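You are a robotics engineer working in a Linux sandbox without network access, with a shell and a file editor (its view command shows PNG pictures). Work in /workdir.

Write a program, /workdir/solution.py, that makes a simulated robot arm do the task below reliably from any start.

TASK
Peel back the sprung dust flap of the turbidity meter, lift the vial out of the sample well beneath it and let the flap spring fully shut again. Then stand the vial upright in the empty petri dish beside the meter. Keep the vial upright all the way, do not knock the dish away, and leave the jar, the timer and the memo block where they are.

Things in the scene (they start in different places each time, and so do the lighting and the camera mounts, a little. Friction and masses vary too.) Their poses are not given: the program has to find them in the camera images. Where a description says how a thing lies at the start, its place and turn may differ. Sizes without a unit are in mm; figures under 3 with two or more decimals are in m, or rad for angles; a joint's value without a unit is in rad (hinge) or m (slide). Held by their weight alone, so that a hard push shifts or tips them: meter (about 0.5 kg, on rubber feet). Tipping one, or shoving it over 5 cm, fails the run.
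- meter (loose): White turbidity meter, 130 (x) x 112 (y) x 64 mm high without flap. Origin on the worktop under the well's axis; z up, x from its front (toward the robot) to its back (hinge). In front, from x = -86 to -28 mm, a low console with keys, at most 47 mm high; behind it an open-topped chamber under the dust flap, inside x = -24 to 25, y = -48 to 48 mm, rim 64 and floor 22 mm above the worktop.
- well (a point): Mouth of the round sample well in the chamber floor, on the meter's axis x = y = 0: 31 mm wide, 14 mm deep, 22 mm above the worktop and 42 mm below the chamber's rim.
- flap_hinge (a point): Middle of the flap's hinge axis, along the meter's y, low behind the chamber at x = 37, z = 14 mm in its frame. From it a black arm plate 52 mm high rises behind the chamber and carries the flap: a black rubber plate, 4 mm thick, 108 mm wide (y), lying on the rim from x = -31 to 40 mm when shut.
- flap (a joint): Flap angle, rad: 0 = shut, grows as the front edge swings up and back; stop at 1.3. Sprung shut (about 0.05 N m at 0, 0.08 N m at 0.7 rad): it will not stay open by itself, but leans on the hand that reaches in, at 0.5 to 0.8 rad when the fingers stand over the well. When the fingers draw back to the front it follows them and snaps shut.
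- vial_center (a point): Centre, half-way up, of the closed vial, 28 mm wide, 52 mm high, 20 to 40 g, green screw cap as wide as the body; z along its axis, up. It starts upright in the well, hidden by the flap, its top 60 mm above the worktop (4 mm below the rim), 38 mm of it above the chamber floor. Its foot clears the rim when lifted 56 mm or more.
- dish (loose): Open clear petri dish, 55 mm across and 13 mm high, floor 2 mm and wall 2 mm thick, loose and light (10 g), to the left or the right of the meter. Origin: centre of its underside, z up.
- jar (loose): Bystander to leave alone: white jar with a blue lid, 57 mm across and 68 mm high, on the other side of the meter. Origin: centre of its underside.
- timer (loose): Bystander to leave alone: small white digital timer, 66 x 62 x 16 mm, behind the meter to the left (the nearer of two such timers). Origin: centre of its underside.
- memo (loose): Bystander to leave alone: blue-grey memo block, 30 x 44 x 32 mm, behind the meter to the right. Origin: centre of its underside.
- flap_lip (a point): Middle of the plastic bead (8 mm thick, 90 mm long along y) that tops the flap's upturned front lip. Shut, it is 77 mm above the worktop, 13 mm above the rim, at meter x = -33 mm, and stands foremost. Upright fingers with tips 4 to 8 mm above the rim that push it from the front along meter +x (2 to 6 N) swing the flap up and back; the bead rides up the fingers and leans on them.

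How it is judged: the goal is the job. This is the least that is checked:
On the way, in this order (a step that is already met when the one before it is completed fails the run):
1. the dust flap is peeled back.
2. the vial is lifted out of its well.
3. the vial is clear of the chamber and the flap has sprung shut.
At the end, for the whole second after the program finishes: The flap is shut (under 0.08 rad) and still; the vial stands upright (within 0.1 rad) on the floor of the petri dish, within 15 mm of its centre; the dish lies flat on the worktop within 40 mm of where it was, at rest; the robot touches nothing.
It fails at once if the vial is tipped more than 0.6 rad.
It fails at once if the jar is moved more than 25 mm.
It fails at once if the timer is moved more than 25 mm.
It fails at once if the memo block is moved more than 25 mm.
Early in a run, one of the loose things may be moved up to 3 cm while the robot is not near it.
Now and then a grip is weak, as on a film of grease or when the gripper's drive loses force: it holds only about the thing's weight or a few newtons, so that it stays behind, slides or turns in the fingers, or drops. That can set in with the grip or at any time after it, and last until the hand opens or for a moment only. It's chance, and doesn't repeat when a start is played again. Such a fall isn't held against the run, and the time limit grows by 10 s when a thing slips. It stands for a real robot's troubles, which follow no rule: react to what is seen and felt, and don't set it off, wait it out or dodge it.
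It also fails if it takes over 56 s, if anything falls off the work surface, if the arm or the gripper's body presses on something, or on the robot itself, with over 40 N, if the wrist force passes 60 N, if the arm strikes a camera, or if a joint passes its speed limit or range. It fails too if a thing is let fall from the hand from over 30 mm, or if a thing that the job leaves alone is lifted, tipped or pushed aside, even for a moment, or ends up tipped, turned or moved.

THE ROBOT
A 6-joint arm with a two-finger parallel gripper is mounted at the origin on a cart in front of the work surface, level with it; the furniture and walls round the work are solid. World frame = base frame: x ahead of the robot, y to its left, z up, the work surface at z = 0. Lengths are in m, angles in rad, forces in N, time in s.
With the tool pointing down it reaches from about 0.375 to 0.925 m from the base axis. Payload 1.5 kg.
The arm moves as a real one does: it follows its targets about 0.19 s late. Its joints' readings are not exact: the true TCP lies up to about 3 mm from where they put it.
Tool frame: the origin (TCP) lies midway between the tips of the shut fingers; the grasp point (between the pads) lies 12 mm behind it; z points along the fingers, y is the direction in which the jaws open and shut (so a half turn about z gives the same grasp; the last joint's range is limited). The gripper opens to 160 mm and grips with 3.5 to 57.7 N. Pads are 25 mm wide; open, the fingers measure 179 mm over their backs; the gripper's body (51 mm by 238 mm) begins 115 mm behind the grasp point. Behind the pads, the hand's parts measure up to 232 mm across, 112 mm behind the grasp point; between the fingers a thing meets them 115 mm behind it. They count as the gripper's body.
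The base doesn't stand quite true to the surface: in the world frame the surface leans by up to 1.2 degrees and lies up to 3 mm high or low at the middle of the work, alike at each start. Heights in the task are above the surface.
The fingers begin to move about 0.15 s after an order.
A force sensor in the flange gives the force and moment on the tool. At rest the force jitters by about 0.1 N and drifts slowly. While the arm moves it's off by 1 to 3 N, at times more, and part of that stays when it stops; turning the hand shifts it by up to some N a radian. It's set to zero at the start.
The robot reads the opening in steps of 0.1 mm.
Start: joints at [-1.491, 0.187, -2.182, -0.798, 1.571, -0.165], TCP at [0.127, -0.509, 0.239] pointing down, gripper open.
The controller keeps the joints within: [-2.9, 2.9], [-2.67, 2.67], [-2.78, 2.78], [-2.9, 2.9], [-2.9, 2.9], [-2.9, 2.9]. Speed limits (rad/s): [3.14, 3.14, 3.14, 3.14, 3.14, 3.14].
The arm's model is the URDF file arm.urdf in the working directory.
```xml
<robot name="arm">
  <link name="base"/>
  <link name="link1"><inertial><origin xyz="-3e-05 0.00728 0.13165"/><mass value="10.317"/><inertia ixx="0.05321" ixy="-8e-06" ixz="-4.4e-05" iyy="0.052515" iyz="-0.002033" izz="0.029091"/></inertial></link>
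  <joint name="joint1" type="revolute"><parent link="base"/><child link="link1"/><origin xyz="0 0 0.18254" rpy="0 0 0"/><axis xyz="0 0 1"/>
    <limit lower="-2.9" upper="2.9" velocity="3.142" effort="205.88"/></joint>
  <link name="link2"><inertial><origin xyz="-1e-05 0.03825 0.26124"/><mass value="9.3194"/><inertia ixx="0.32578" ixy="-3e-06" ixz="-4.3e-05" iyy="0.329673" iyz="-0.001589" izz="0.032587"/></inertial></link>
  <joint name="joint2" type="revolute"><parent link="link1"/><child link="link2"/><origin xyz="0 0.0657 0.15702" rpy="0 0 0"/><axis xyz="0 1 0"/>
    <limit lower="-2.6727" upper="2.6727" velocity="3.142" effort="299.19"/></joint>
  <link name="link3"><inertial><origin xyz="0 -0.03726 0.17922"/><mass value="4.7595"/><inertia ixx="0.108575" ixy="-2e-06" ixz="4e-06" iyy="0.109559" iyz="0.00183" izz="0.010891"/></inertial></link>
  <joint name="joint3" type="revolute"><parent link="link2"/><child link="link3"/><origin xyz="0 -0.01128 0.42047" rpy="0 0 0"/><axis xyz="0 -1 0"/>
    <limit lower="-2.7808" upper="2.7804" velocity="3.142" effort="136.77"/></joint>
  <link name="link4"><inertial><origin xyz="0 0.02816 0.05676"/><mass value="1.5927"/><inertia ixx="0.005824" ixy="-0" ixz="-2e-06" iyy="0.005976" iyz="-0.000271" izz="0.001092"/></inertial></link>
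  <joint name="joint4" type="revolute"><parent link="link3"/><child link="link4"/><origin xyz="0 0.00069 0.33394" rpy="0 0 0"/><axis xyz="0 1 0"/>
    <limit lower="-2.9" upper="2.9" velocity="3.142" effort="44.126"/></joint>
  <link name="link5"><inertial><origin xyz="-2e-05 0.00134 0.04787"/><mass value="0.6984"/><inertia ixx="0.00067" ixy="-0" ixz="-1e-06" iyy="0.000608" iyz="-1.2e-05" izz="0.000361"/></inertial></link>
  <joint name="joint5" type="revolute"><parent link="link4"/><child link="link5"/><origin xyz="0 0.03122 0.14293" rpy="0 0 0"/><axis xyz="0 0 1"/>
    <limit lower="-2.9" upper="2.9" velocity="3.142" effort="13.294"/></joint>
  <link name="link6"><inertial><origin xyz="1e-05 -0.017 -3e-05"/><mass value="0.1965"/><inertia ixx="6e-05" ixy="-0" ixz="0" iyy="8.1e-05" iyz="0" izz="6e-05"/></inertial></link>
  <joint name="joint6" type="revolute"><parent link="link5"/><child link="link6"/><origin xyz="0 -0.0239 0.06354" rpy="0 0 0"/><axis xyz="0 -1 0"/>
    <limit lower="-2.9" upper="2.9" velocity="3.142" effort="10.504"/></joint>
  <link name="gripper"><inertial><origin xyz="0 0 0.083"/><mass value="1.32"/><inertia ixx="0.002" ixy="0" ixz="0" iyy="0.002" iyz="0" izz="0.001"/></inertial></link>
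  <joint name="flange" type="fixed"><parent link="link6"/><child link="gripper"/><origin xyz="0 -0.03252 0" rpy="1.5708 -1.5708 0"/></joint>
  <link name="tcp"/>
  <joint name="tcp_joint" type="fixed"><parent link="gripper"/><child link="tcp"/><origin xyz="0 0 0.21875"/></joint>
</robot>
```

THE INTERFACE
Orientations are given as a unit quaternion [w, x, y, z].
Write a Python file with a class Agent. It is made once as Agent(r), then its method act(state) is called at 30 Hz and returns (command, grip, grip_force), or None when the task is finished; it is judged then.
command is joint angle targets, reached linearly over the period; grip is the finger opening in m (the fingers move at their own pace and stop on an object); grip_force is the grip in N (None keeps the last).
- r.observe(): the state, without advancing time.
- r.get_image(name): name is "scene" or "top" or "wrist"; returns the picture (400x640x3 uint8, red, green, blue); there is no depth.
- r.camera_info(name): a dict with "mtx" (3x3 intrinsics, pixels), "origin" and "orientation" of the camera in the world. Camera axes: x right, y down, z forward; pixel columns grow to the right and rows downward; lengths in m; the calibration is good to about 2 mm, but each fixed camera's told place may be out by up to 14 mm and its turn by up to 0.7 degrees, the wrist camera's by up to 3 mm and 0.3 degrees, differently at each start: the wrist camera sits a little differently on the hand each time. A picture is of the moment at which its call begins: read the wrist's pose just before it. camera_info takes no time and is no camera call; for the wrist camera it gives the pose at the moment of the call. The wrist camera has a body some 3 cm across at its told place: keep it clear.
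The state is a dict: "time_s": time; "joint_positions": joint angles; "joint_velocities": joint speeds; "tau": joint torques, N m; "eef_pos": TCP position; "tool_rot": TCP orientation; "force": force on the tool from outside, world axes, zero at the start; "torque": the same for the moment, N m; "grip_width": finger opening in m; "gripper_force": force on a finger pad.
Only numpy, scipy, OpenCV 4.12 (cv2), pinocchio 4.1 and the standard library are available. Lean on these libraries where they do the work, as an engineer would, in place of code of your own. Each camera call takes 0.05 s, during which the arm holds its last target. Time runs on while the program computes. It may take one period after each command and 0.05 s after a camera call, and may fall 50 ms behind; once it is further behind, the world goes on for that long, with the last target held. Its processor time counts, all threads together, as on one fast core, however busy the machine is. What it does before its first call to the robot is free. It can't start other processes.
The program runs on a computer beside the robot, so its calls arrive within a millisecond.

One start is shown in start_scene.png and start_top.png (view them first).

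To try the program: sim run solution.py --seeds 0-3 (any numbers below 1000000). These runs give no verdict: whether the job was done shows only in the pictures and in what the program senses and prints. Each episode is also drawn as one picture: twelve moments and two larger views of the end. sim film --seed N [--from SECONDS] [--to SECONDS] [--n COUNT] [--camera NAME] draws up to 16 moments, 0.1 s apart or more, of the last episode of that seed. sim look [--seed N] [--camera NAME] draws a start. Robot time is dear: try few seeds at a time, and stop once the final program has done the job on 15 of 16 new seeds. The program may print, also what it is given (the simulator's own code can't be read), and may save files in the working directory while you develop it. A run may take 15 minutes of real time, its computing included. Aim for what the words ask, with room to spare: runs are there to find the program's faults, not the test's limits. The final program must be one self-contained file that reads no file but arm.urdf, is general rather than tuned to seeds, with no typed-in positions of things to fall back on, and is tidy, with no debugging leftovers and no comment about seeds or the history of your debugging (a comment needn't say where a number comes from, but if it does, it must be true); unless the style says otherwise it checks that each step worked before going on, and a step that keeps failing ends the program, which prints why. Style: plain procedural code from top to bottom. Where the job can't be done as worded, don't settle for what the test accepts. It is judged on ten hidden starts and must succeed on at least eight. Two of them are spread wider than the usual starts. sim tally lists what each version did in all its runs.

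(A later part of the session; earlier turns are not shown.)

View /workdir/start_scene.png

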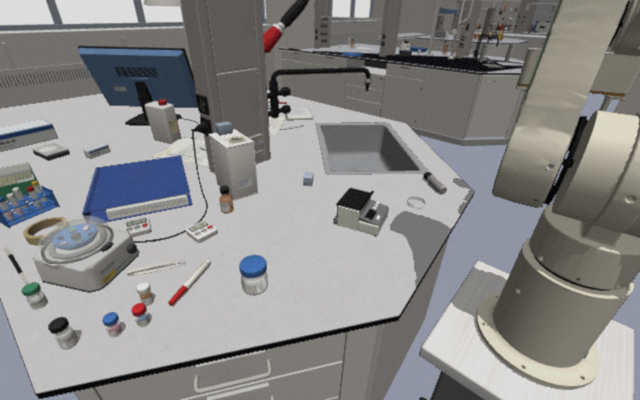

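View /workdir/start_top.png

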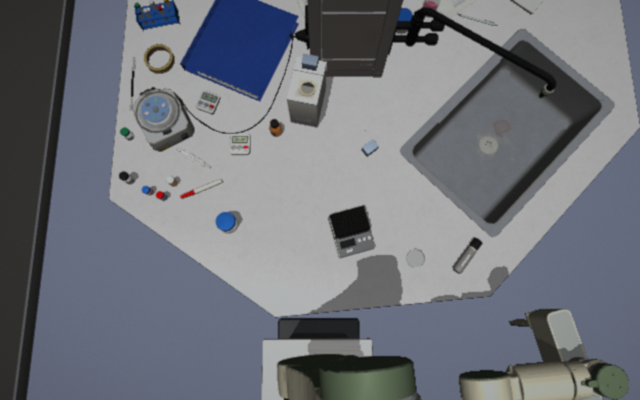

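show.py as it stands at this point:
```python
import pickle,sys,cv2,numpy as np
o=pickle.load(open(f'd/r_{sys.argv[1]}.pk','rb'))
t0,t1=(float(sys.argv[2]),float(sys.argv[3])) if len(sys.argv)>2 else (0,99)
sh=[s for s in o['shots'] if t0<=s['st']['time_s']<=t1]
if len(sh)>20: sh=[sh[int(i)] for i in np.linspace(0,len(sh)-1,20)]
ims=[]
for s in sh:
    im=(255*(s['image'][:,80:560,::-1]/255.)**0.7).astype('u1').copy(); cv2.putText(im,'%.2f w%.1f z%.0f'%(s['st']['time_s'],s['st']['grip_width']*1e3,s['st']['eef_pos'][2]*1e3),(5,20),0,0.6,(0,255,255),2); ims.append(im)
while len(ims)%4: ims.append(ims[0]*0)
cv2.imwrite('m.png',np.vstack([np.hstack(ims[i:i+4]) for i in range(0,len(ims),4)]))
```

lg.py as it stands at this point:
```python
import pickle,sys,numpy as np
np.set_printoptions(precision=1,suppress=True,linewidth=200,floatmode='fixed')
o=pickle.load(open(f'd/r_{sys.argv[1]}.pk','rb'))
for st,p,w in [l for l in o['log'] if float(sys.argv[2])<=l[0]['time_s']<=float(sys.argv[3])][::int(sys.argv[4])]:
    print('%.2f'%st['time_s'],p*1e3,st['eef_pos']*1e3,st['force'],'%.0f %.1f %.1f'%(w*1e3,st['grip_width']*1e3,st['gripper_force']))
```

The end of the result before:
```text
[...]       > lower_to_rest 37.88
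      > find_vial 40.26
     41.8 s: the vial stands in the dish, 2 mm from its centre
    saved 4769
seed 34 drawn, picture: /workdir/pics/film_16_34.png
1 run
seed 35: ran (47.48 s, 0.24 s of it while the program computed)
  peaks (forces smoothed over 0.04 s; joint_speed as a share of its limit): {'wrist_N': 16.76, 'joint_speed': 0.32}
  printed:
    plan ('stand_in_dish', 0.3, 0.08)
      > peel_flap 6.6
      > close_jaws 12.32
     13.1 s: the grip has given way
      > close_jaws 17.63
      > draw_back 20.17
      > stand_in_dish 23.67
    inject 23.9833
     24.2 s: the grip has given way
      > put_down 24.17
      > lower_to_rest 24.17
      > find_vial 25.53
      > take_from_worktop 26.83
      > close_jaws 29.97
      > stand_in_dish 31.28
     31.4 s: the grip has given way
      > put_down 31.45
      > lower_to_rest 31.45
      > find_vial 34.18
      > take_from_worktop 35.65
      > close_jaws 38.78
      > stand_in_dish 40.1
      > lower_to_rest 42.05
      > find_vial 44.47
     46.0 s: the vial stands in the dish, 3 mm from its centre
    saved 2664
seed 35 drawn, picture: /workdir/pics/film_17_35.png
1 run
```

```bash
cd /workdir; python3 show.py 8819 11 40; cp m.png m1.png; python3 lg.py 8819 14.4 22.5 3;  python3 lg.py 8819 25.8 32 4; echo; python3 lg.py 4769 25.6 28 3; echo;  python3 lg.py 2664 30.2 33 3; echo;  python3 lg.py 2664 12.5 13.5 2; echo;  python3 lg.py 3929 13.6 14.7 2; sim film --seed 32 --from 15.8 --to 18.8 --n 16 --camera wrist;  sim film --seed 33 --from 22.7 --to 25 --n 16 --camera wrist
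```

View /workdir/m1.png

```text
14.40 [645.9  20.8  55.4] [646.4  20.6  40.3] [-3.4  0.7 -2.0] 0 25.5 25.3
14.55 [645.9  20.8  64.7] [646.0  20.7  50.2] [-4.4 -0.1 -1.7] 0 25.5 25.3
14.65 [645.9  20.8  73.6] [646.1  20.5  56.6] [-3.5  0.3 -2.3] 0 25.5 25.3
14.80 [645.9  20.8  81.1] [646.5  20.7  68.0] [-3.4  0.4 -1.7] 0 25.5 25.3
14.95 [645.9  20.8  85.1] [645.2  20.8  76.4] [-4.5 -0.1 -1.6] 0 27.5 0.4
15.05 [645.9  20.8  85.1] [645.9  20.7  82.1] [-3.3  0.2 -1.0] 0 28.2 0.4
15.15 [645.9  20.8  85.1] [645.9  20.8  84.2] [-3.4  0.1 -1.4] 0 28.2 0.4
15.25 [645.9  20.8  85.1] [645.5  20.8  84.4] [-3.9 -0.2 -1.6] 0 28.2 0.4
15.35 [645.9  20.8  83.5] [645.4  20.8  84.4] [-3.8  0.3 -1.4] 0 28.2 0.4
15.45 [645.9  20.8  81.0] [645.5  20.8  84.5] [-3.9  0.2 -1.7] 0 28.2 0.4
15.55 [645.9  20.8  78.5] [646.2  20.8  84.1] [-4.3  0.3  0.6] 0 28.2 0.6
15.65 [645.9  20.8  76.0] [646.5  20.7  82.1] [-4.2  0.1  0.8] 0 28.2 0.6
15.75 [645.9  20.8  73.6] [646.3  20.7  79.2] [-4.3 -0.0  1.0] 0 28.2 0.6
15.85 [645.9  20.8  71.1] [646.5  20.7  76.7] [-4.3  0.2  1.0] 0 28.2 0.6
15.95 [645.9  20.8  68.6] [646.6  20.7  74.2] [-4.1 -0.3  1.2] 0 28.2 0.6
16.05 [645.9  20.8  66.1] [646.3  20.7  71.6] [-4.1  0.6  1.4] 0 28.2 0.6
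16.15 [645.9  20.8  63.7] [646.1  20.7  69.0] [-4.2  0.3  1.2] 0 28.2 0.6
16.25 [645.9  20.8  61.2] [646.1  20.7  66.4] [-4.1  0.2  1.5] 0 28.2 0.6
16.35 [645.9  20.8  58.7] [646.0  20.8  64.0] [-4.7  0.9  0.9] 0 28.2 0.6
16.45 [645.9  20.8  56.2] [646.0  20.8  61.5] [-4.5 -0.0  1.0] 0 28.2 0.6
16.55 [645.9  20.8  59.9] [646.6  20.4  59.6] [-5.3 -0.3  6.1] 46 28.2 3.3
16.65 [645.9  20.8  59.9] [647.3  19.9  59.3] [-5.4 -0.9  7.9] 46 28.4 4.4
16.75 [645.9  20.8  59.9] [646.6  20.4  59.3] [-4.1 -0.6  1.6] 46 32.7 0.9
16.85 [645.9  20.8  59.9] [645.1  20.8  58.3] [-4.5  0.1 -0.3] 46 44.0 0.4
16.95 [645.9  20.8  59.9] [645.4  20.7  58.9] [-4.0 -0.2 -0.6] 46 45.8 0.4
17.05 [645.9  20.8  60.5] [645.4  20.8  59.2] [-4.3  0.1 -1.3] 46 46.0 0.4
17.15 [645.9  20.8  67.1] [645.5  20.8  59.4] [-4.2 -0.4 -1.3] 46 46.0 0.4
17.25 [646.1  20.8  69.5] [644.7  20.9  60.7] [-4.5  0.3 -2.3] 46 46.0 0.4
17.35 [648.9  20.7  69.5] [645.8  20.8  66.2] [-3.8 -0.1 -0.4] 46 46.0 0.4
17.45 [649.9  20.7  69.5] [646.9  20.8  69.2] [-4.3  0.2 -1.0] 46 46.0 0.4
17.55 [649.9  20.7  69.5] [648.4  20.6  69.7] [-4.3  0.4 -1.4] 46 46.0 0.4
17.65 [649.9  20.7  69.5] [649.9  20.5  70.3] [-3.9  0.2 -0.8] 46 46.0 0.4
17.80 [649.7  19.1  69.5] [650.1  20.5  70.0] [-4.4  0.4  0.4] 46 46.0 0.5
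17.90 [649.0  13.1  69.5] [650.1  20.5  69.9] [-4.5  0.2  0.8] 46 46.0 0.6
18.00 [648.6   9.7  69.5] [650.0  19.5  69.8] [-4.4  2.1 -0.2] 46 46.0 0.5
18.10 [648.6   9.7  69.5] [649.2  14.4  69.2] [-4.0  0.8 -0.4] 46 46.0 0.5
18.20 [648.6   9.7  66.6] [648.4  11.1  68.6] [-4.3  1.2 -0.3] 46 46.0 0.5
18.30 [648.6   9.7  63.6] [648.8  10.1  68.9] [-4.1  1.4 -0.2] 46 46.0 0.4
18.40 [648.6   9.7  60.7] [649.6   9.6  67.7] [-4.2  0.9  1.3] 46 46.0 0.6
18.50 [648.6   9.7  57.8] [649.0   9.4  64.3] [-4.4  0.5  0.7] 46 46.0 0.6
18.60 [648.6   9.7  54.8] [648.7   9.4  61.0] [-4.0  0.4  0.9] 46 46.0 0.6
18.70 [648.6   9.7  51.9] [648.7   9.5  58.0] [-4.1  0.2  1.6] 46 46.0 0.6
18.80 [648.6   9.7  49.0] [648.6   9.5  55.1] [-4.7  0.2  1.4] 46 46.0 0.6
18.90 [648.6   9.7  46.1] [648.5   9.6  52.1] [-4.5  0.5  1.2] 46 46.0 0.6
19.00 [648.6   9.7  43.1] [648.4   9.7  49.1] [-4.1 -0.0  1.6] 46 46.0 0.6
19.10 [648.6   9.7  40.2] [648.2   9.7  46.1] [-4.6 -0.2  1.0] 46 46.0 0.6
19.20 [648.6   9.7  37.3] [648.1   9.7  43.1] [-4.4 -0.6  1.2] 46 46.0 0.6
19.30 [648.6   9.7  34.3] [648.4   9.7  40.3] [-4.1 -0.0  1.2] 46 46.0 0.6
19.40 [648.6   9.7  31.4] [648.6   9.7  37.5] [-4.7 -0.5  1.3] 46 46.0 0.6
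19.50 [648.6   9.7  28.5] [648.6   9.7  34.6] [-4.5  0.1  1.1] 46 46.0 0.6
19.60 [648.6   9.7  26.5] [648.7   9.7  31.7] [-4.3 -0.1  1.2] 46 46.0 0.6
19.70 [648.6   9.7  26.5] [648.6   9.7  28.8] [-4.0  0.2  1.0] 46 46.0 0.6
19.80 [648.6   9.7  26.5] [648.4  10.0  26.9] [-4.2  0.5  1.3] 46 46.0 0.9
19.90 [648.6   9.7  26.5] [648.7  10.0  26.8] [-4.3  0.2  1.3] 46 46.0 0.9
20.00 [648.6   9.7  26.5] [648.8  10.0  26.8] [-4.0  0.5  1.2] 46 46.0 0.9
20.10 [648.6   9.7  26.5] [648.8  10.0  26.8] [-4.3  0.5  1.4] 0 46.0 1.0
20.20 [648.6   9.7  26.5] [648.9  10.0  26.8] [-4.4  0.5  1.9] 0 46.0 1.0
20.30 [648.6   9.7  26.5] [649.0  13.0  26.6] [-4.7  7.0  2.4] 0 36.4 11.2
20.40 [648.6   9.7  26.5] [648.6   9.6  26.3] [-3.1  1.5 -0.9] 0 26.7 25.8
20.50 [648.6   9.7  26.5] [648.6   9.6  26.4] [-2.9  1.2 -0.9] 0 26.7 25.1
20.60 [648.6   9.7  26.5] [648.6   9.5  26.4] [-2.9  2.2 -0.5] 0 26.7 25.3
20.70 [648.7  10.9  26.5] [648.6   9.5  26.3] [-3.0  2.2 -0.5] 0 26.7 25.5
20.80 [648.7  10.9  26.5] [648.6   9.5  26.3] [-3.1  1.5 -0.7] 0 26.7 25.3
20.90 [648.7  10.9  26.5] [648.6   9.5  26.4] [-2.8  1.8 -0.9] 0 26.7 25.3
21.00 [648.7  10.9  26.5] [648.6   9.5  26.4] [-2.5  0.9 -1.3] 0 26.7 25.2
21.10 [648.7  10.9  26.7] [648.6   9.6  26.4] [-2.8  0.4 -1.2] 0 26.7 25.0
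21.20 [648.7  10.9  28.9] [648.6   9.7  26.4] [-3.1 -0.2 -1.1] 0 26.7 24.9
21.35 [648.7  10.9  30.3] [648.2  10.5  26.9] [-3.1  0.2 -2.6] 0 26.7 25.1
21.45 [648.7  10.9  30.3] [648.9  10.8  29.3] [-3.7  0.2 -1.3] 0 26.7 25.3
21.55 [648.7  10.9  30.3] [649.1  10.9  30.2] [-3.9  0.5 -1.6] 0 26.7 25.2
21.65 [648.7  10.9  30.3] [648.9  10.9  30.3] [-4.1  0.3 -1.6] 0 26.7 25.2
21.75 [648.7  10.9  28.0] [648.8  10.9  30.2] [-4.3  0.0 -1.9] 0 26.7 25.2
21.85 [648.7  10.9  26.5] [648.8  10.9  30.2] [-4.3  0.2 -1.2] 0 26.7 25.2
21.95 [648.7  10.9  26.5] [649.2  10.9  29.2] [-4.3  0.1  0.6] 0 26.7 25.5
22.05 [648.7  10.9  26.5] [648.3  11.0  27.1] [-4.8  0.1  0.4] 0 26.7 25.4
22.15 [648.7  10.9  26.5] [648.5  11.0  26.7] [-4.5  0.5  0.8] 46 26.7 25.5
22.25 [648.7  10.9  26.5] [648.4  11.0  26.6] [-4.4  0.2  0.7] 46 26.7 25.5
22.35 [648.7  10.9  26.5] [648.4  11.5  26.5] [-4.2  1.3 -0.2] 46 31.1 0.5
22.45 [648.7  10.9  26.5] [648.3  11.5  26.3] [-4.1  1.0  0.1] 46 43.6 0.4
25.80 [647.7  12.5  26.5] [647.7  12.5  28.8] [-4.0  0.6  0.8] 46 46.0 0.6
25.93 [647.7  12.5  26.5] [647.4  12.5  26.7] [-4.2  0.1  0.9] 46 46.0 0.6
26.07 [647.7  12.5  26.5] [647.8  12.5  26.8] [-4.1  0.1  0.5] 46 46.0 0.5
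26.20 [647.7  12.5  26.5] [647.9  12.5  26.7] [-4.0  0.0  1.0] 0 46.0 0.6
26.33 [647.7  12.5  26.5] [647.8  12.3  26.7] [-4.0 -0.3  0.5] 0 45.2 0.5
26.47 [647.7  12.5  26.5] [647.6  12.3  26.4] [-4.0 -0.3 -0.1] 0 26.6 25.8
26.60 [647.7  12.5  26.5] [647.6  12.6  26.4] [-4.1  0.5 -0.1] 0 26.6 25.6
26.73 [647.7  12.5  26.5] [647.6  12.6  26.4] [-4.3  0.6  0.1] 0 26.6 25.5
26.87 [647.7  12.5  28.9] [647.7  12.6  26.4] [-4.0  0.3  0.1] 0 26.6 25.5
27.05 [647.7  12.5  35.9] [647.2  12.6  27.3] [-4.2  0.4 -2.0] 0 26.6 25.4
27.23 [647.7  12.5  46.3] [647.6  12.6  34.6] [-3.9 -0.6 -2.6] 0 26.6 25.4
27.37 [647.7  12.5  58.5] [647.9  12.4  41.9] [-4.5 -0.3 -2.5] 0 26.6 25.4
27.55 [647.7  12.5  70.8] [648.4  12.4  54.8] [-3.4  0.3 -1.4] 0 26.6 25.4
27.73 [647.7  12.5  81.1] [648.3  12.4  67.9] [-3.2  0.4 -1.2] 0 26.6 25.4
27.92 [647.7  12.5  88.1] [647.3  12.5  78.7] [-3.9 -0.1 -1.3] 0 26.6 25.4
28.10 [647.7  12.5  90.5] [647.2  12.5  86.2] [-3.9  0.2 -1.4] 0 26.6 25.4
28.23 [647.7  12.5  90.5] [647.7  12.4  89.5] [-4.0  0.5 -1.8] 0 26.6 25.4
28.42 [647.7  12.5  90.5] [647.3  12.5  89.9] [-3.7  0.4 -2.1] 0 26.6 25.4
28.65 [645.9  12.5  90.5] [647.6  12.4  90.2] [-3.9  0.5 -1.7] 0 26.6 25.4
28.83 [638.3  12.7  90.5] [646.5  12.5  90.9] [-3.5 -0.1 -1.8] 0 26.6 25.3
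28.97 [626.8  13.0  90.5] [641.9  12.9  90.7] [-3.4  0.0 -1.1] 0 26.6 25.3
29.15 [614.5  13.2  90.5] [631.0  13.1  90.6] [-3.5  0.1 -1.5] 0 26.6 25.3
29.33 [604.7  13.4  90.5] [618.0  13.2  90.6] [-3.7  0.1 -1.3] 0 26.6 25.3
29.52 [599.9  13.5  90.5] [607.1  13.3  90.8] [-4.5 -0.0 -0.3] 0 26.6 25.4
29.70 [599.7  13.5  90.5] [601.4  13.4  90.7] [-3.7 -0.2 -1.1] 0 26.6 25.0
29.83 [596.5  13.6  87.3] [600.4  13.4  90.7] [-3.4  0.1 -0.8] 0 26.6 25.0
30.02 [589.3  13.7  80.1] [598.9  13.4  89.9] [-3.1  0.3 -0.6] 0 26.6 25.0
30.20 [583.6  13.9  74.3] [591.2  13.6  82.2] [-3.2 -0.4 -1.3] 0 26.6 25.0
30.38 [582.7  13.9  73.5] [584.7  13.8  75.4] [-3.2 -0.0 -1.1] 0 26.6 25.0
30.52 [582.7  13.9  73.5] [583.2  13.9  73.8] [-3.0 -0.1 -0.8] 0 26.6 25.0
30.70 [582.7  13.9  73.5] [583.2  13.8  74.0] [-2.9 -0.2 -0.8] 0 26.6 25.0
30.88 [582.7  13.9  73.5] [582.9  13.9  73.7] [-3.2  0.1 -0.8] 0 26.6 25.0
31.07 [582.7  13.9  73.5] [582.8  13.9  73.6] [-2.9 -0.1 -0.4] 0 26.6 25.0
31.25 [582.7  13.9  73.5] [582.7  13.9  73.5] [-2.8  0.4 -0.9] 0 26.6 25.0
31.43 [582.7  13.9  73.5] [582.7  13.9  73.5] [-2.9  0.0 -0.6] 0 26.6 25.0
31.62 [582.7  13.9  73.5] [582.7  13.9  73.5] [-2.8  0.3 -0.7] 0 26.6 25.0
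31.80 [582.7  13.9  73.5] [582.7  13.9  73.5] [-2.9 -0.2 -0.5] 0 26.6 25.0

25.61 [ 502.9 -122.2   18.8] [ 502.8 -122.2   19.0] [ 1.1 -0.3  0.1] 46 46.0 0.0
25.71 [ 502.9 -122.2   18.8] [ 503.0 -122.3   19.1] [ 0.5 -0.4  0.1] 46 46.0 0.0
25.81 [ 502.9 -122.2   18.8] [ 503.0 -122.3   19.1] [ 0.6 -0.3  0.1] 0 46.0 0.0
25.91 [ 502.9 -122.2   18.8] [ 503.0 -122.3   19.0] [ 0.7 -0.1  0.0] 0 46.0 0.0
26.01 [ 502.9 -122.2   18.8] [ 503.0 -122.2   18.9] [ 0.8 -0.5 -0.1] 0 41.6 0.0
26.11 [ 502.9 -122.2   18.8] [ 502.9 -122.3   18.9] [ 1.0 -0.1  0.4] 0 24.7 26.7
26.21 [ 502.9 -122.2   18.8] [ 503.0 -122.3   18.9] [ 0.6 -0.1  0.4] 0 24.7 25.1
26.31 [ 502.9 -122.2   18.8] [ 503.0 -122.3   18.9] [ 0.6 -0.1  0.6] 0 24.7 25.1
26.41 [ 502.9 -122.2   19.2] [ 503.0 -122.3   18.9] [ 0.7 -0.1  0.8] 0 24.7 25.1
26.56 [ 502.9 -122.2   24.6] [ 503.0 -122.3   18.9] [0.4 0.2 1.0] 0 24.7 25.1
26.71 [ 502.9 -122.2   33.3] [ 502.5 -122.1   21.1] [ 0.1 -0.2 -1.6] 0 24.7 25.1
26.81 [ 502.9 -122.2   40.3] [ 503.3 -122.5   26.5] [ 1.3 -0.3 -1.7] 0 24.7 25.1
27.06 [ 502.9 -122.2   41.3] [ 503.9 -122.6   40.7] [ 1.1 -0.2 -0.3] 0 24.2 26.6
27.16 [ 502.9 -122.2   41.0] [ 503.2 -122.4   41.3] [ 0.7 -0.3 -1.1] 0 24.2 26.6
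27.26 [ 502.9 -122.2   40.9] [ 502.8 -122.2   40.9] [ 1.1  0.1 -1.4] 0 24.2 26.6
27.36 [ 502.9 -122.2   40.9] [ 502.9 -122.2   41.0] [ 1.1 -0.3 -0.8] 0 24.2 26.6
27.46 [ 502.9 -122.2   40.9] [ 502.8 -122.2   41.0] [ 1.1 -0.4 -1.0] 0 24.2 26.6
27.56 [ 502.9 -122.2   40.9] [ 502.8 -122.2   41.0] [ 0.9 -0.1 -0.9] 0 24.2 26.6
27.66 [ 502.9 -122.2   39.7] [ 502.8 -122.2   41.0] [ 1.0 -0.4 -1.1] 0 24.2 26.6
27.76 [ 502.9 -122.2   38.5] [ 502.7 -122.1   40.6] [ 0.8 -0.1 -1.1] 0 24.2 26.6
27.86 [ 502.9 -122.2   37.4] [ 502.5 -122.0   39.5] [ 1.0 -0.1 -0.9] 0 24.2 26.6
27.96 [ 502.9 -122.2   36.2] [ 502.3 -122.0   38.3] [ 0.9  0.2 -1.0] 0 24.2 26.6

30.20 [ 507.1 -256.6   20.0] [ 507.2 -256.7   20.2] [ 1.5  1.8 -0.0] 0 46.0 0.0
30.30 [ 507.1 -256.6   20.0] [ 507.2 -256.7   20.1] [1.6 1.7 0.1] 0 45.2 0.0
30.40 [ 507.1 -256.6   20.0] [ 507.2 -256.7   20.1] [ 1.5  1.7 -0.1] 0 30.4 0.0
30.50 [ 507.1 -256.6   20.0] [ 507.1 -256.7   20.0] [1.7 1.7 0.2] 0 24.7 25.0
30.60 [ 507.1 -256.6   20.0] [ 507.1 -256.7   20.0] [1.3 1.6 0.7] 0 24.7 25.0
30.70 [ 507.1 -256.6   20.0] [ 507.1 -256.7   20.0] [1.4 1.9 0.2] 0 24.7 25.0
30.85 [ 507.1 -256.6   23.3] [ 507.2 -256.7   20.0] [1.3 2.2 0.5] 0 24.7 25.0
30.95 [ 507.1 -256.6   31.5] [ 507.1 -256.6   20.1] [ 1.7  1.2 -0.6] 0 24.7 25.0
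31.10 [ 507.1 -256.6   39.6] [ 507.6 -256.9   26.0] [ 1.9  1.4 -1.2] 0 24.7 25.0
31.25 [ 507.1 -256.6   43.0] [ 507.3 -256.7   35.4] [ 1.6  2.0 -1.4] 0 24.7 25.0
31.35 [ 505.8 -260.5   43.0] [ 508.1 -257.4   41.1] [ 1.7  1.2 -0.8] 0 24.7 25.0
31.45 [ 503.6 -267.0   42.8] [ 507.7 -257.0   42.7] [ 1.7  1.9 -0.6] 0 24.8 5.8
31.65 [ 503.6 -267.0   41.5] [ 503.6 -264.1   42.3] [ 1.6  1.0 -1.2] 0 24.2 25.9
31.75 [ 503.6 -267.0   41.0] [ 503.6 -266.0   42.6] [ 1.7  1.2 -0.6] 0 24.2 25.9
31.85 [ 503.6 -267.0   41.0] [ 503.4 -266.2   41.7] [ 1.5  1.5 -1.5] 0 24.2 25.9
31.95 [ 503.6 -267.0   41.0] [ 503.3 -266.4   41.1] [ 1.7  1.6 -0.6] 0 24.2 25.9
32.05 [ 503.6 -267.0   41.0] [ 503.5 -266.7   41.0] [ 1.9  1.5 -0.7] 0 24.2 25.9
32.15 [ 503.6 -267.0   40.2] [ 503.6 -266.8   41.0] [ 1.7  1.5 -0.4] 0 24.2 25.9
32.25 [ 503.6 -267.0   39.0] [ 503.7 -267.0   41.0] [ 1.7  1.5 -0.4] 0 24.2 25.9
32.35 [ 503.6 -267.0   37.8] [ 503.7 -267.0   40.3] [ 1.8  1.5 -0.5] 0 24.2 25.9
32.45 [ 503.6 -267.0   36.7] [ 503.6 -267.0   39.1] [1.6 1.6 0.0] 0 24.2 25.9
32.55 [ 503.6 -267.0   35.5] [ 503.5 -267.0   37.8] [1.6 1.2 0.1] 0 24.2 25.9
32.65 [ 503.6 -267.0   34.3] [ 503.6 -267.0   36.7] [ 1.2  1.3 -0.2] 0 24.2 25.9
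32.75 [ 503.6 -267.0   33.1] [ 503.6 -267.0   35.5] [ 1.8  0.9 -0.2] 0 24.2 25.9
32.85 [ 503.6 -267.0   31.9] [ 503.6 -267.0   34.3] [ 1.4  1.2 -0.6] 0 24.2 25.9
32.95 [ 503.6 -267.0   30.7] [ 503.6 -267.0   33.2] [ 1.2  1.6 -0.2] 0 24.2 25.9

12.52 [607.2 -91.5  27.0] [607.3 -91.4  27.2] [0.5 2.1 1.4] 0 46.0 0.6
12.58 [607.2 -91.5  27.0] [607.3 -91.4  27.2] [0.4 2.3 1.5] 0 46.0 0.6
12.65 [607.2 -91.5  27.0] [607.3 -91.5  27.1] [0.9 1.7 0.5] 0 45.2 0.5
12.72 [607.2 -91.5  27.0] [607.0 -91.7  26.9] [0.9 1.5 0.1] 0 36.4 0.4
12.78 [607.2 -91.5  27.0] [607.1 -91.6  26.8] [0.7 1.5 0.5] 0 24.8 27.1
12.85 [607.2 -91.5  27.0] [607.1 -91.4  26.8] [0.7 2.1 0.8] 0 24.7 25.7
12.92 [607.2 -91.5  27.0] [607.1 -91.4  26.8] [0.6 2.2 0.4] 0 24.7 25.7
12.98 [607.2 -91.5  27.0] [607.1 -91.6  26.9] [0.8 1.9 0.6] 0 24.9 11.2
13.05 [607.2 -91.5  27.0] [607.1 -91.5  26.9] [0.5 2.2 0.9] 0 25.2 6.3
13.12 [607.2 -91.5  27.1] [607.1 -91.5  26.9] [0.8 2.1 0.3] 0 25.2 6.1
13.18 [607.2 -91.5  27.1] [607.1 -91.5  26.9] [0.6 2.1 0.3] 0 25.2 6.0
13.25 [607.2 -91.5  27.1] [607.1 -91.5  26.9] [0.7 1.8 0.4] 0 25.2 6.0
13.32 [607.2 -91.5  27.1] [607.1 -91.5  26.9] [0.6 2.1 0.7] 0 25.2 6.0
13.38 [607.2 -91.5  27.1] [607.1 -91.5  26.9] [0.5 2.1 0.6] 0 25.2 6.0
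13.45 [607.2 -91.5  27.1] [607.1 -91.5  26.9] [0.7 2.0 0.4] 0 25.2 6.0

13.62 [651.1  81.7  26.2] [651.3  81.7  26.4] [-1.6 -1.1  0.8] 0 46.0 0.5
13.69 [651.1  81.7  26.2] [651.3  81.7  26.4] [-1.5 -1.1  0.5] 0 46.0 0.6
13.76 [651.1  81.7  26.2] [651.2  82.0  26.2] [-1.2 -0.5 -0.3] 0 41.6 0.5
13.82 [651.1  81.7  26.2] [651.0  82.1  26.1] [-1.4 -0.7 -0.2] 0 30.4 0.6
13.89 [651.1  81.7  26.2] [651.1  81.7  26.1] [-1.3 -1.5 -0.4] 0 25.6 25.7
13.96 [651.1  81.7  26.2] [651.0  81.7  26.1] [-1.2 -1.6 -0.1] 0 25.6 25.7
14.03 [651.1  81.7  26.2] [651.0  81.7  26.1] [-1.2 -1.6 -0.2] 0 25.6 25.7
14.09 [651.1  81.7  26.2] [651.1  81.8  26.2] [-1.5 -1.4 -0.0] 0 26.2 3.9
14.16 [651.1  81.7  26.3] [651.1  81.8  26.1] [-1.5 -1.3 -0.1] 0 26.3 2.4
14.22 [651.1  81.7  26.3] [651.1  81.8  26.1] [-1.2 -1.2 -0.1] 0 26.3 2.3
14.29 [651.1  81.7  26.3] [651.1  81.8  26.1] [-1.4 -1.5 -0.0] 0 26.3 2.3
14.36 [651.1  81.7  26.3] [651.1  81.8  26.1] [-1.2 -1.3 -0.1] 0 26.3 2.3
14.43 [651.1  81.7  26.3] [651.1  81.8  26.1] [-1.1 -1.6 -0.3] 0 26.3 2.3
14.49 [651.1  81.7  26.3] [651.1  81.8  26.1] [-1.3 -1.4  0.2] 0 26.3 2.3
14.56 [651.1  81.7  26.2] [651.1  81.8  26.1] [-1.4 -1.3 -0.1] 0 26.3 2.3
14.62 [651.1  81.7  26.2] [651.1  81.8  26.1] [-1.4 -1.8 -0.1] 0 26.3 2.3
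14.69 [651.1  81.7  26.2] [651.1  81.8  26.1] [-1.2 -1.5 -0.0] 0 26.3 2.3
picture: /workdir/pics/part_0_32.png
picture: /workdir/pics/part_1_33.png
```

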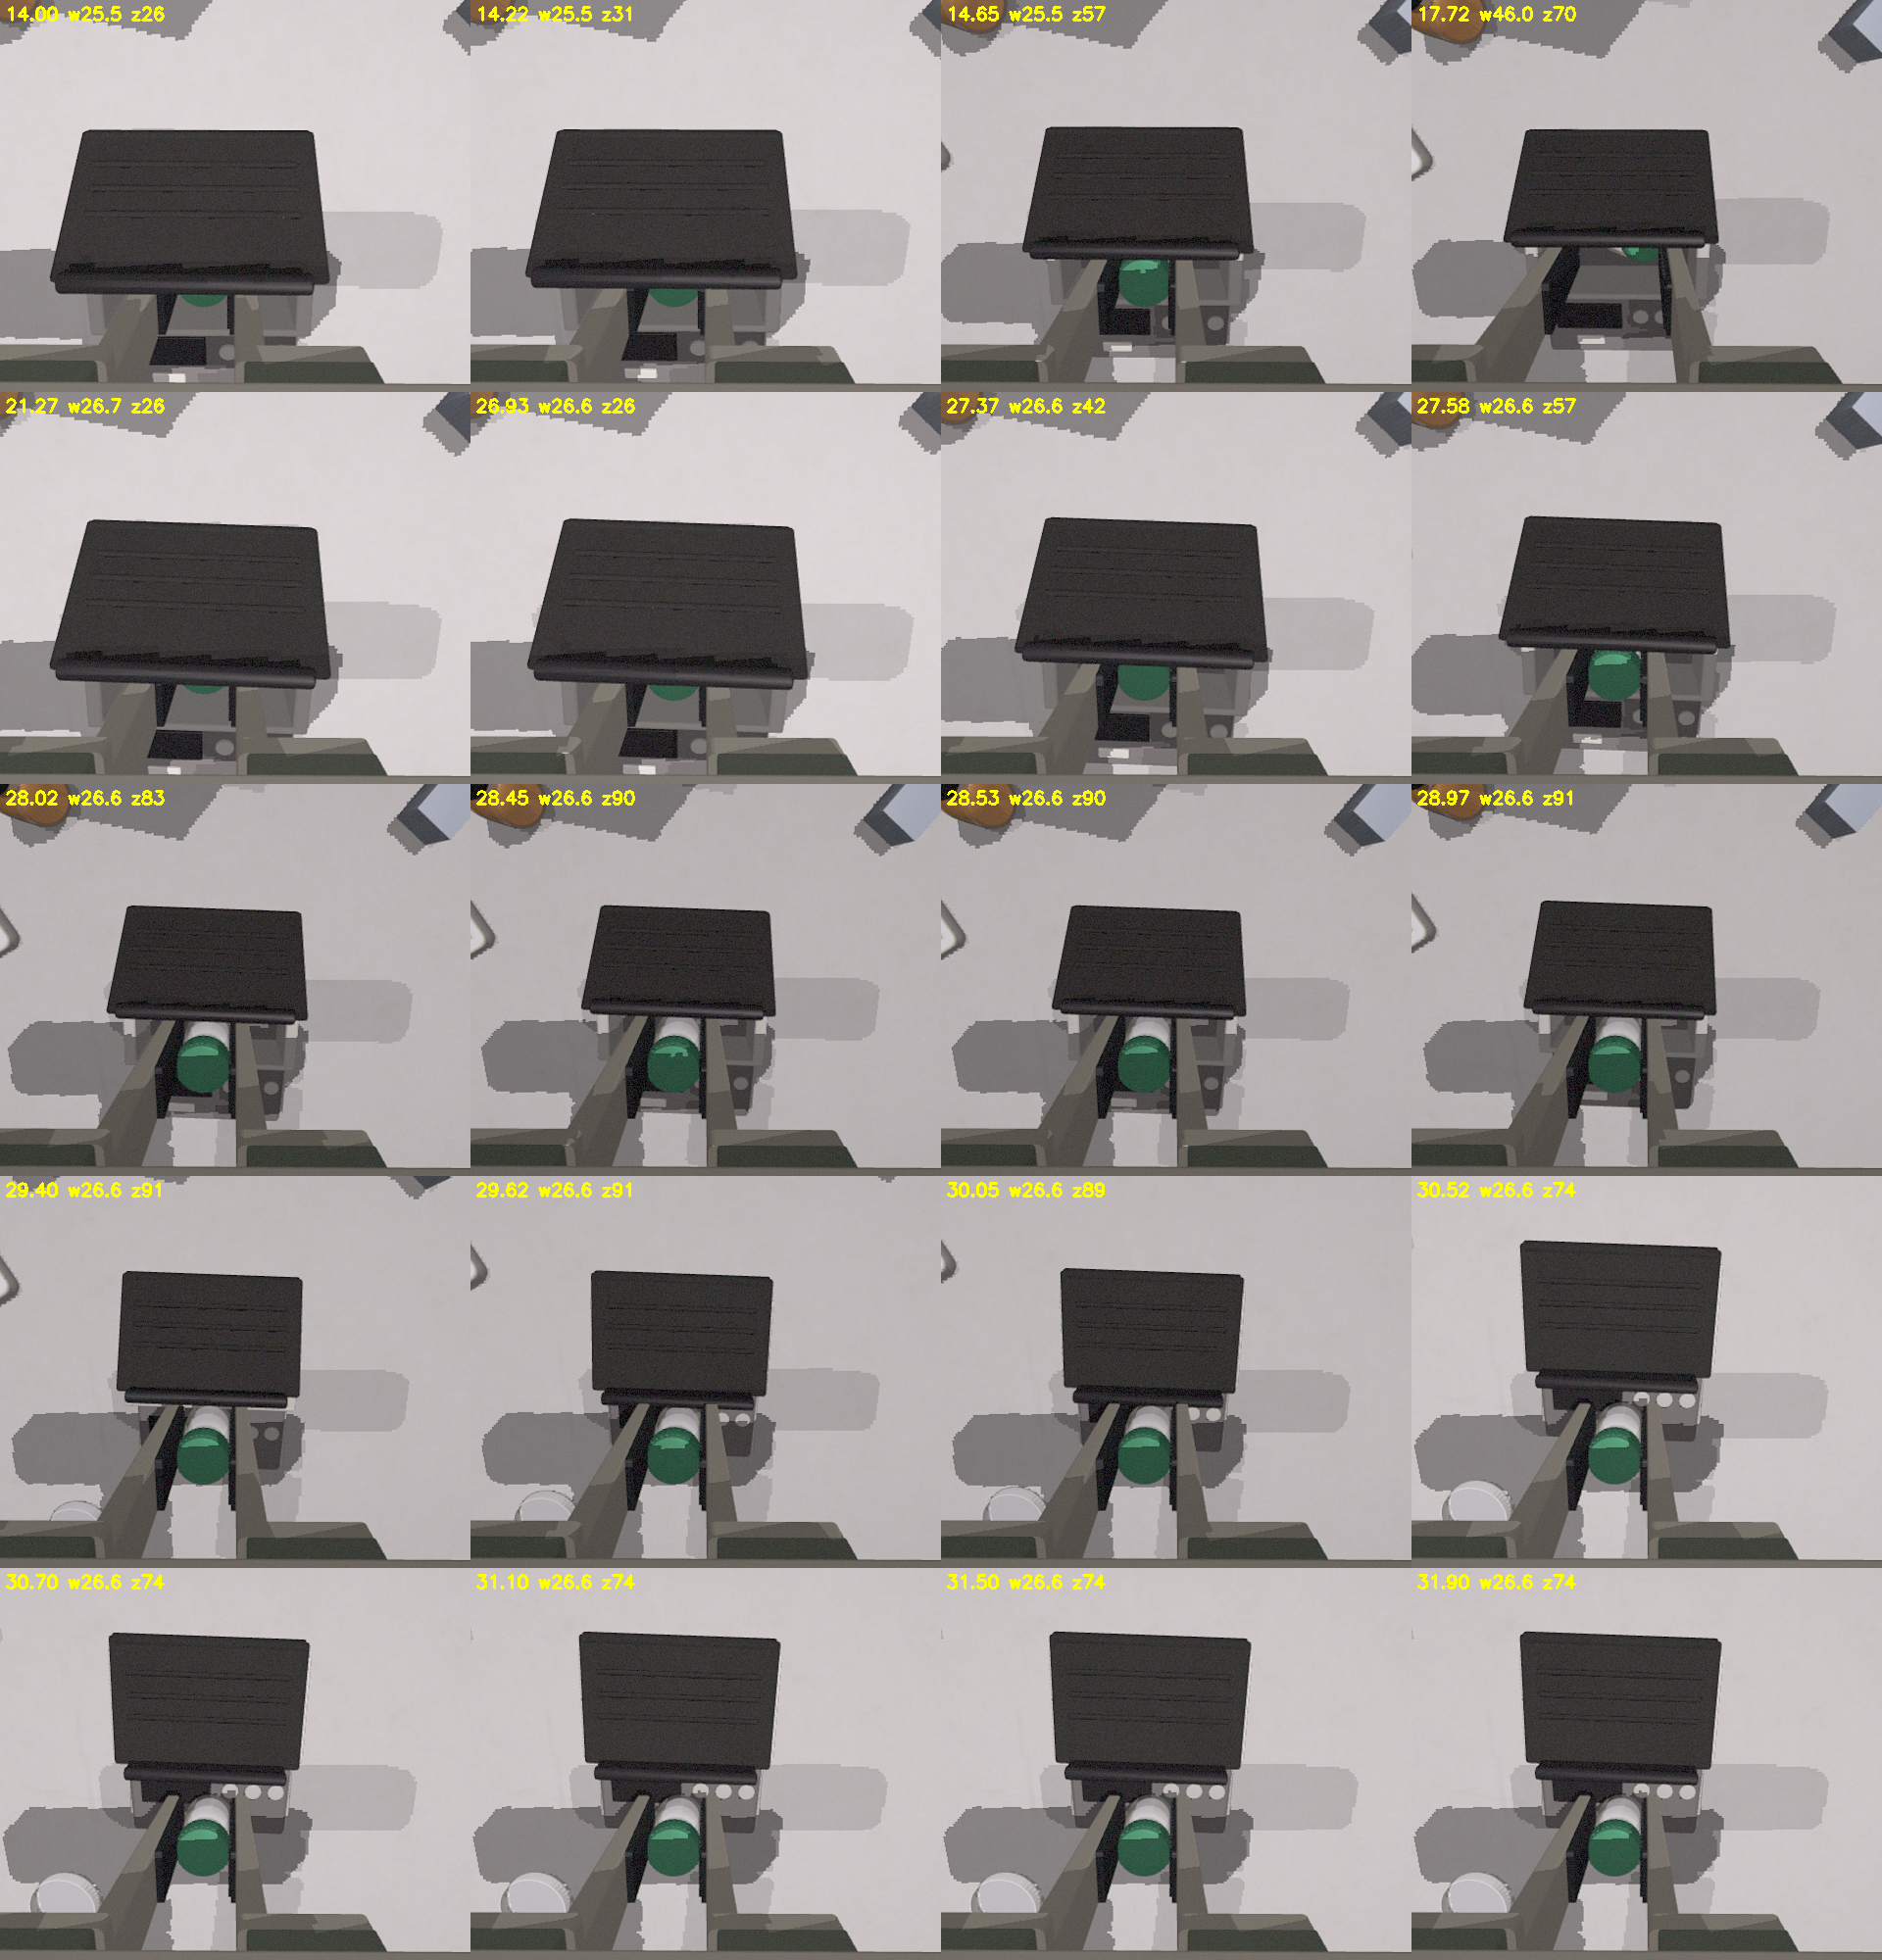

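View /workdir/pics/part_0_32.png

View /workdir/pics/part_1_33.png

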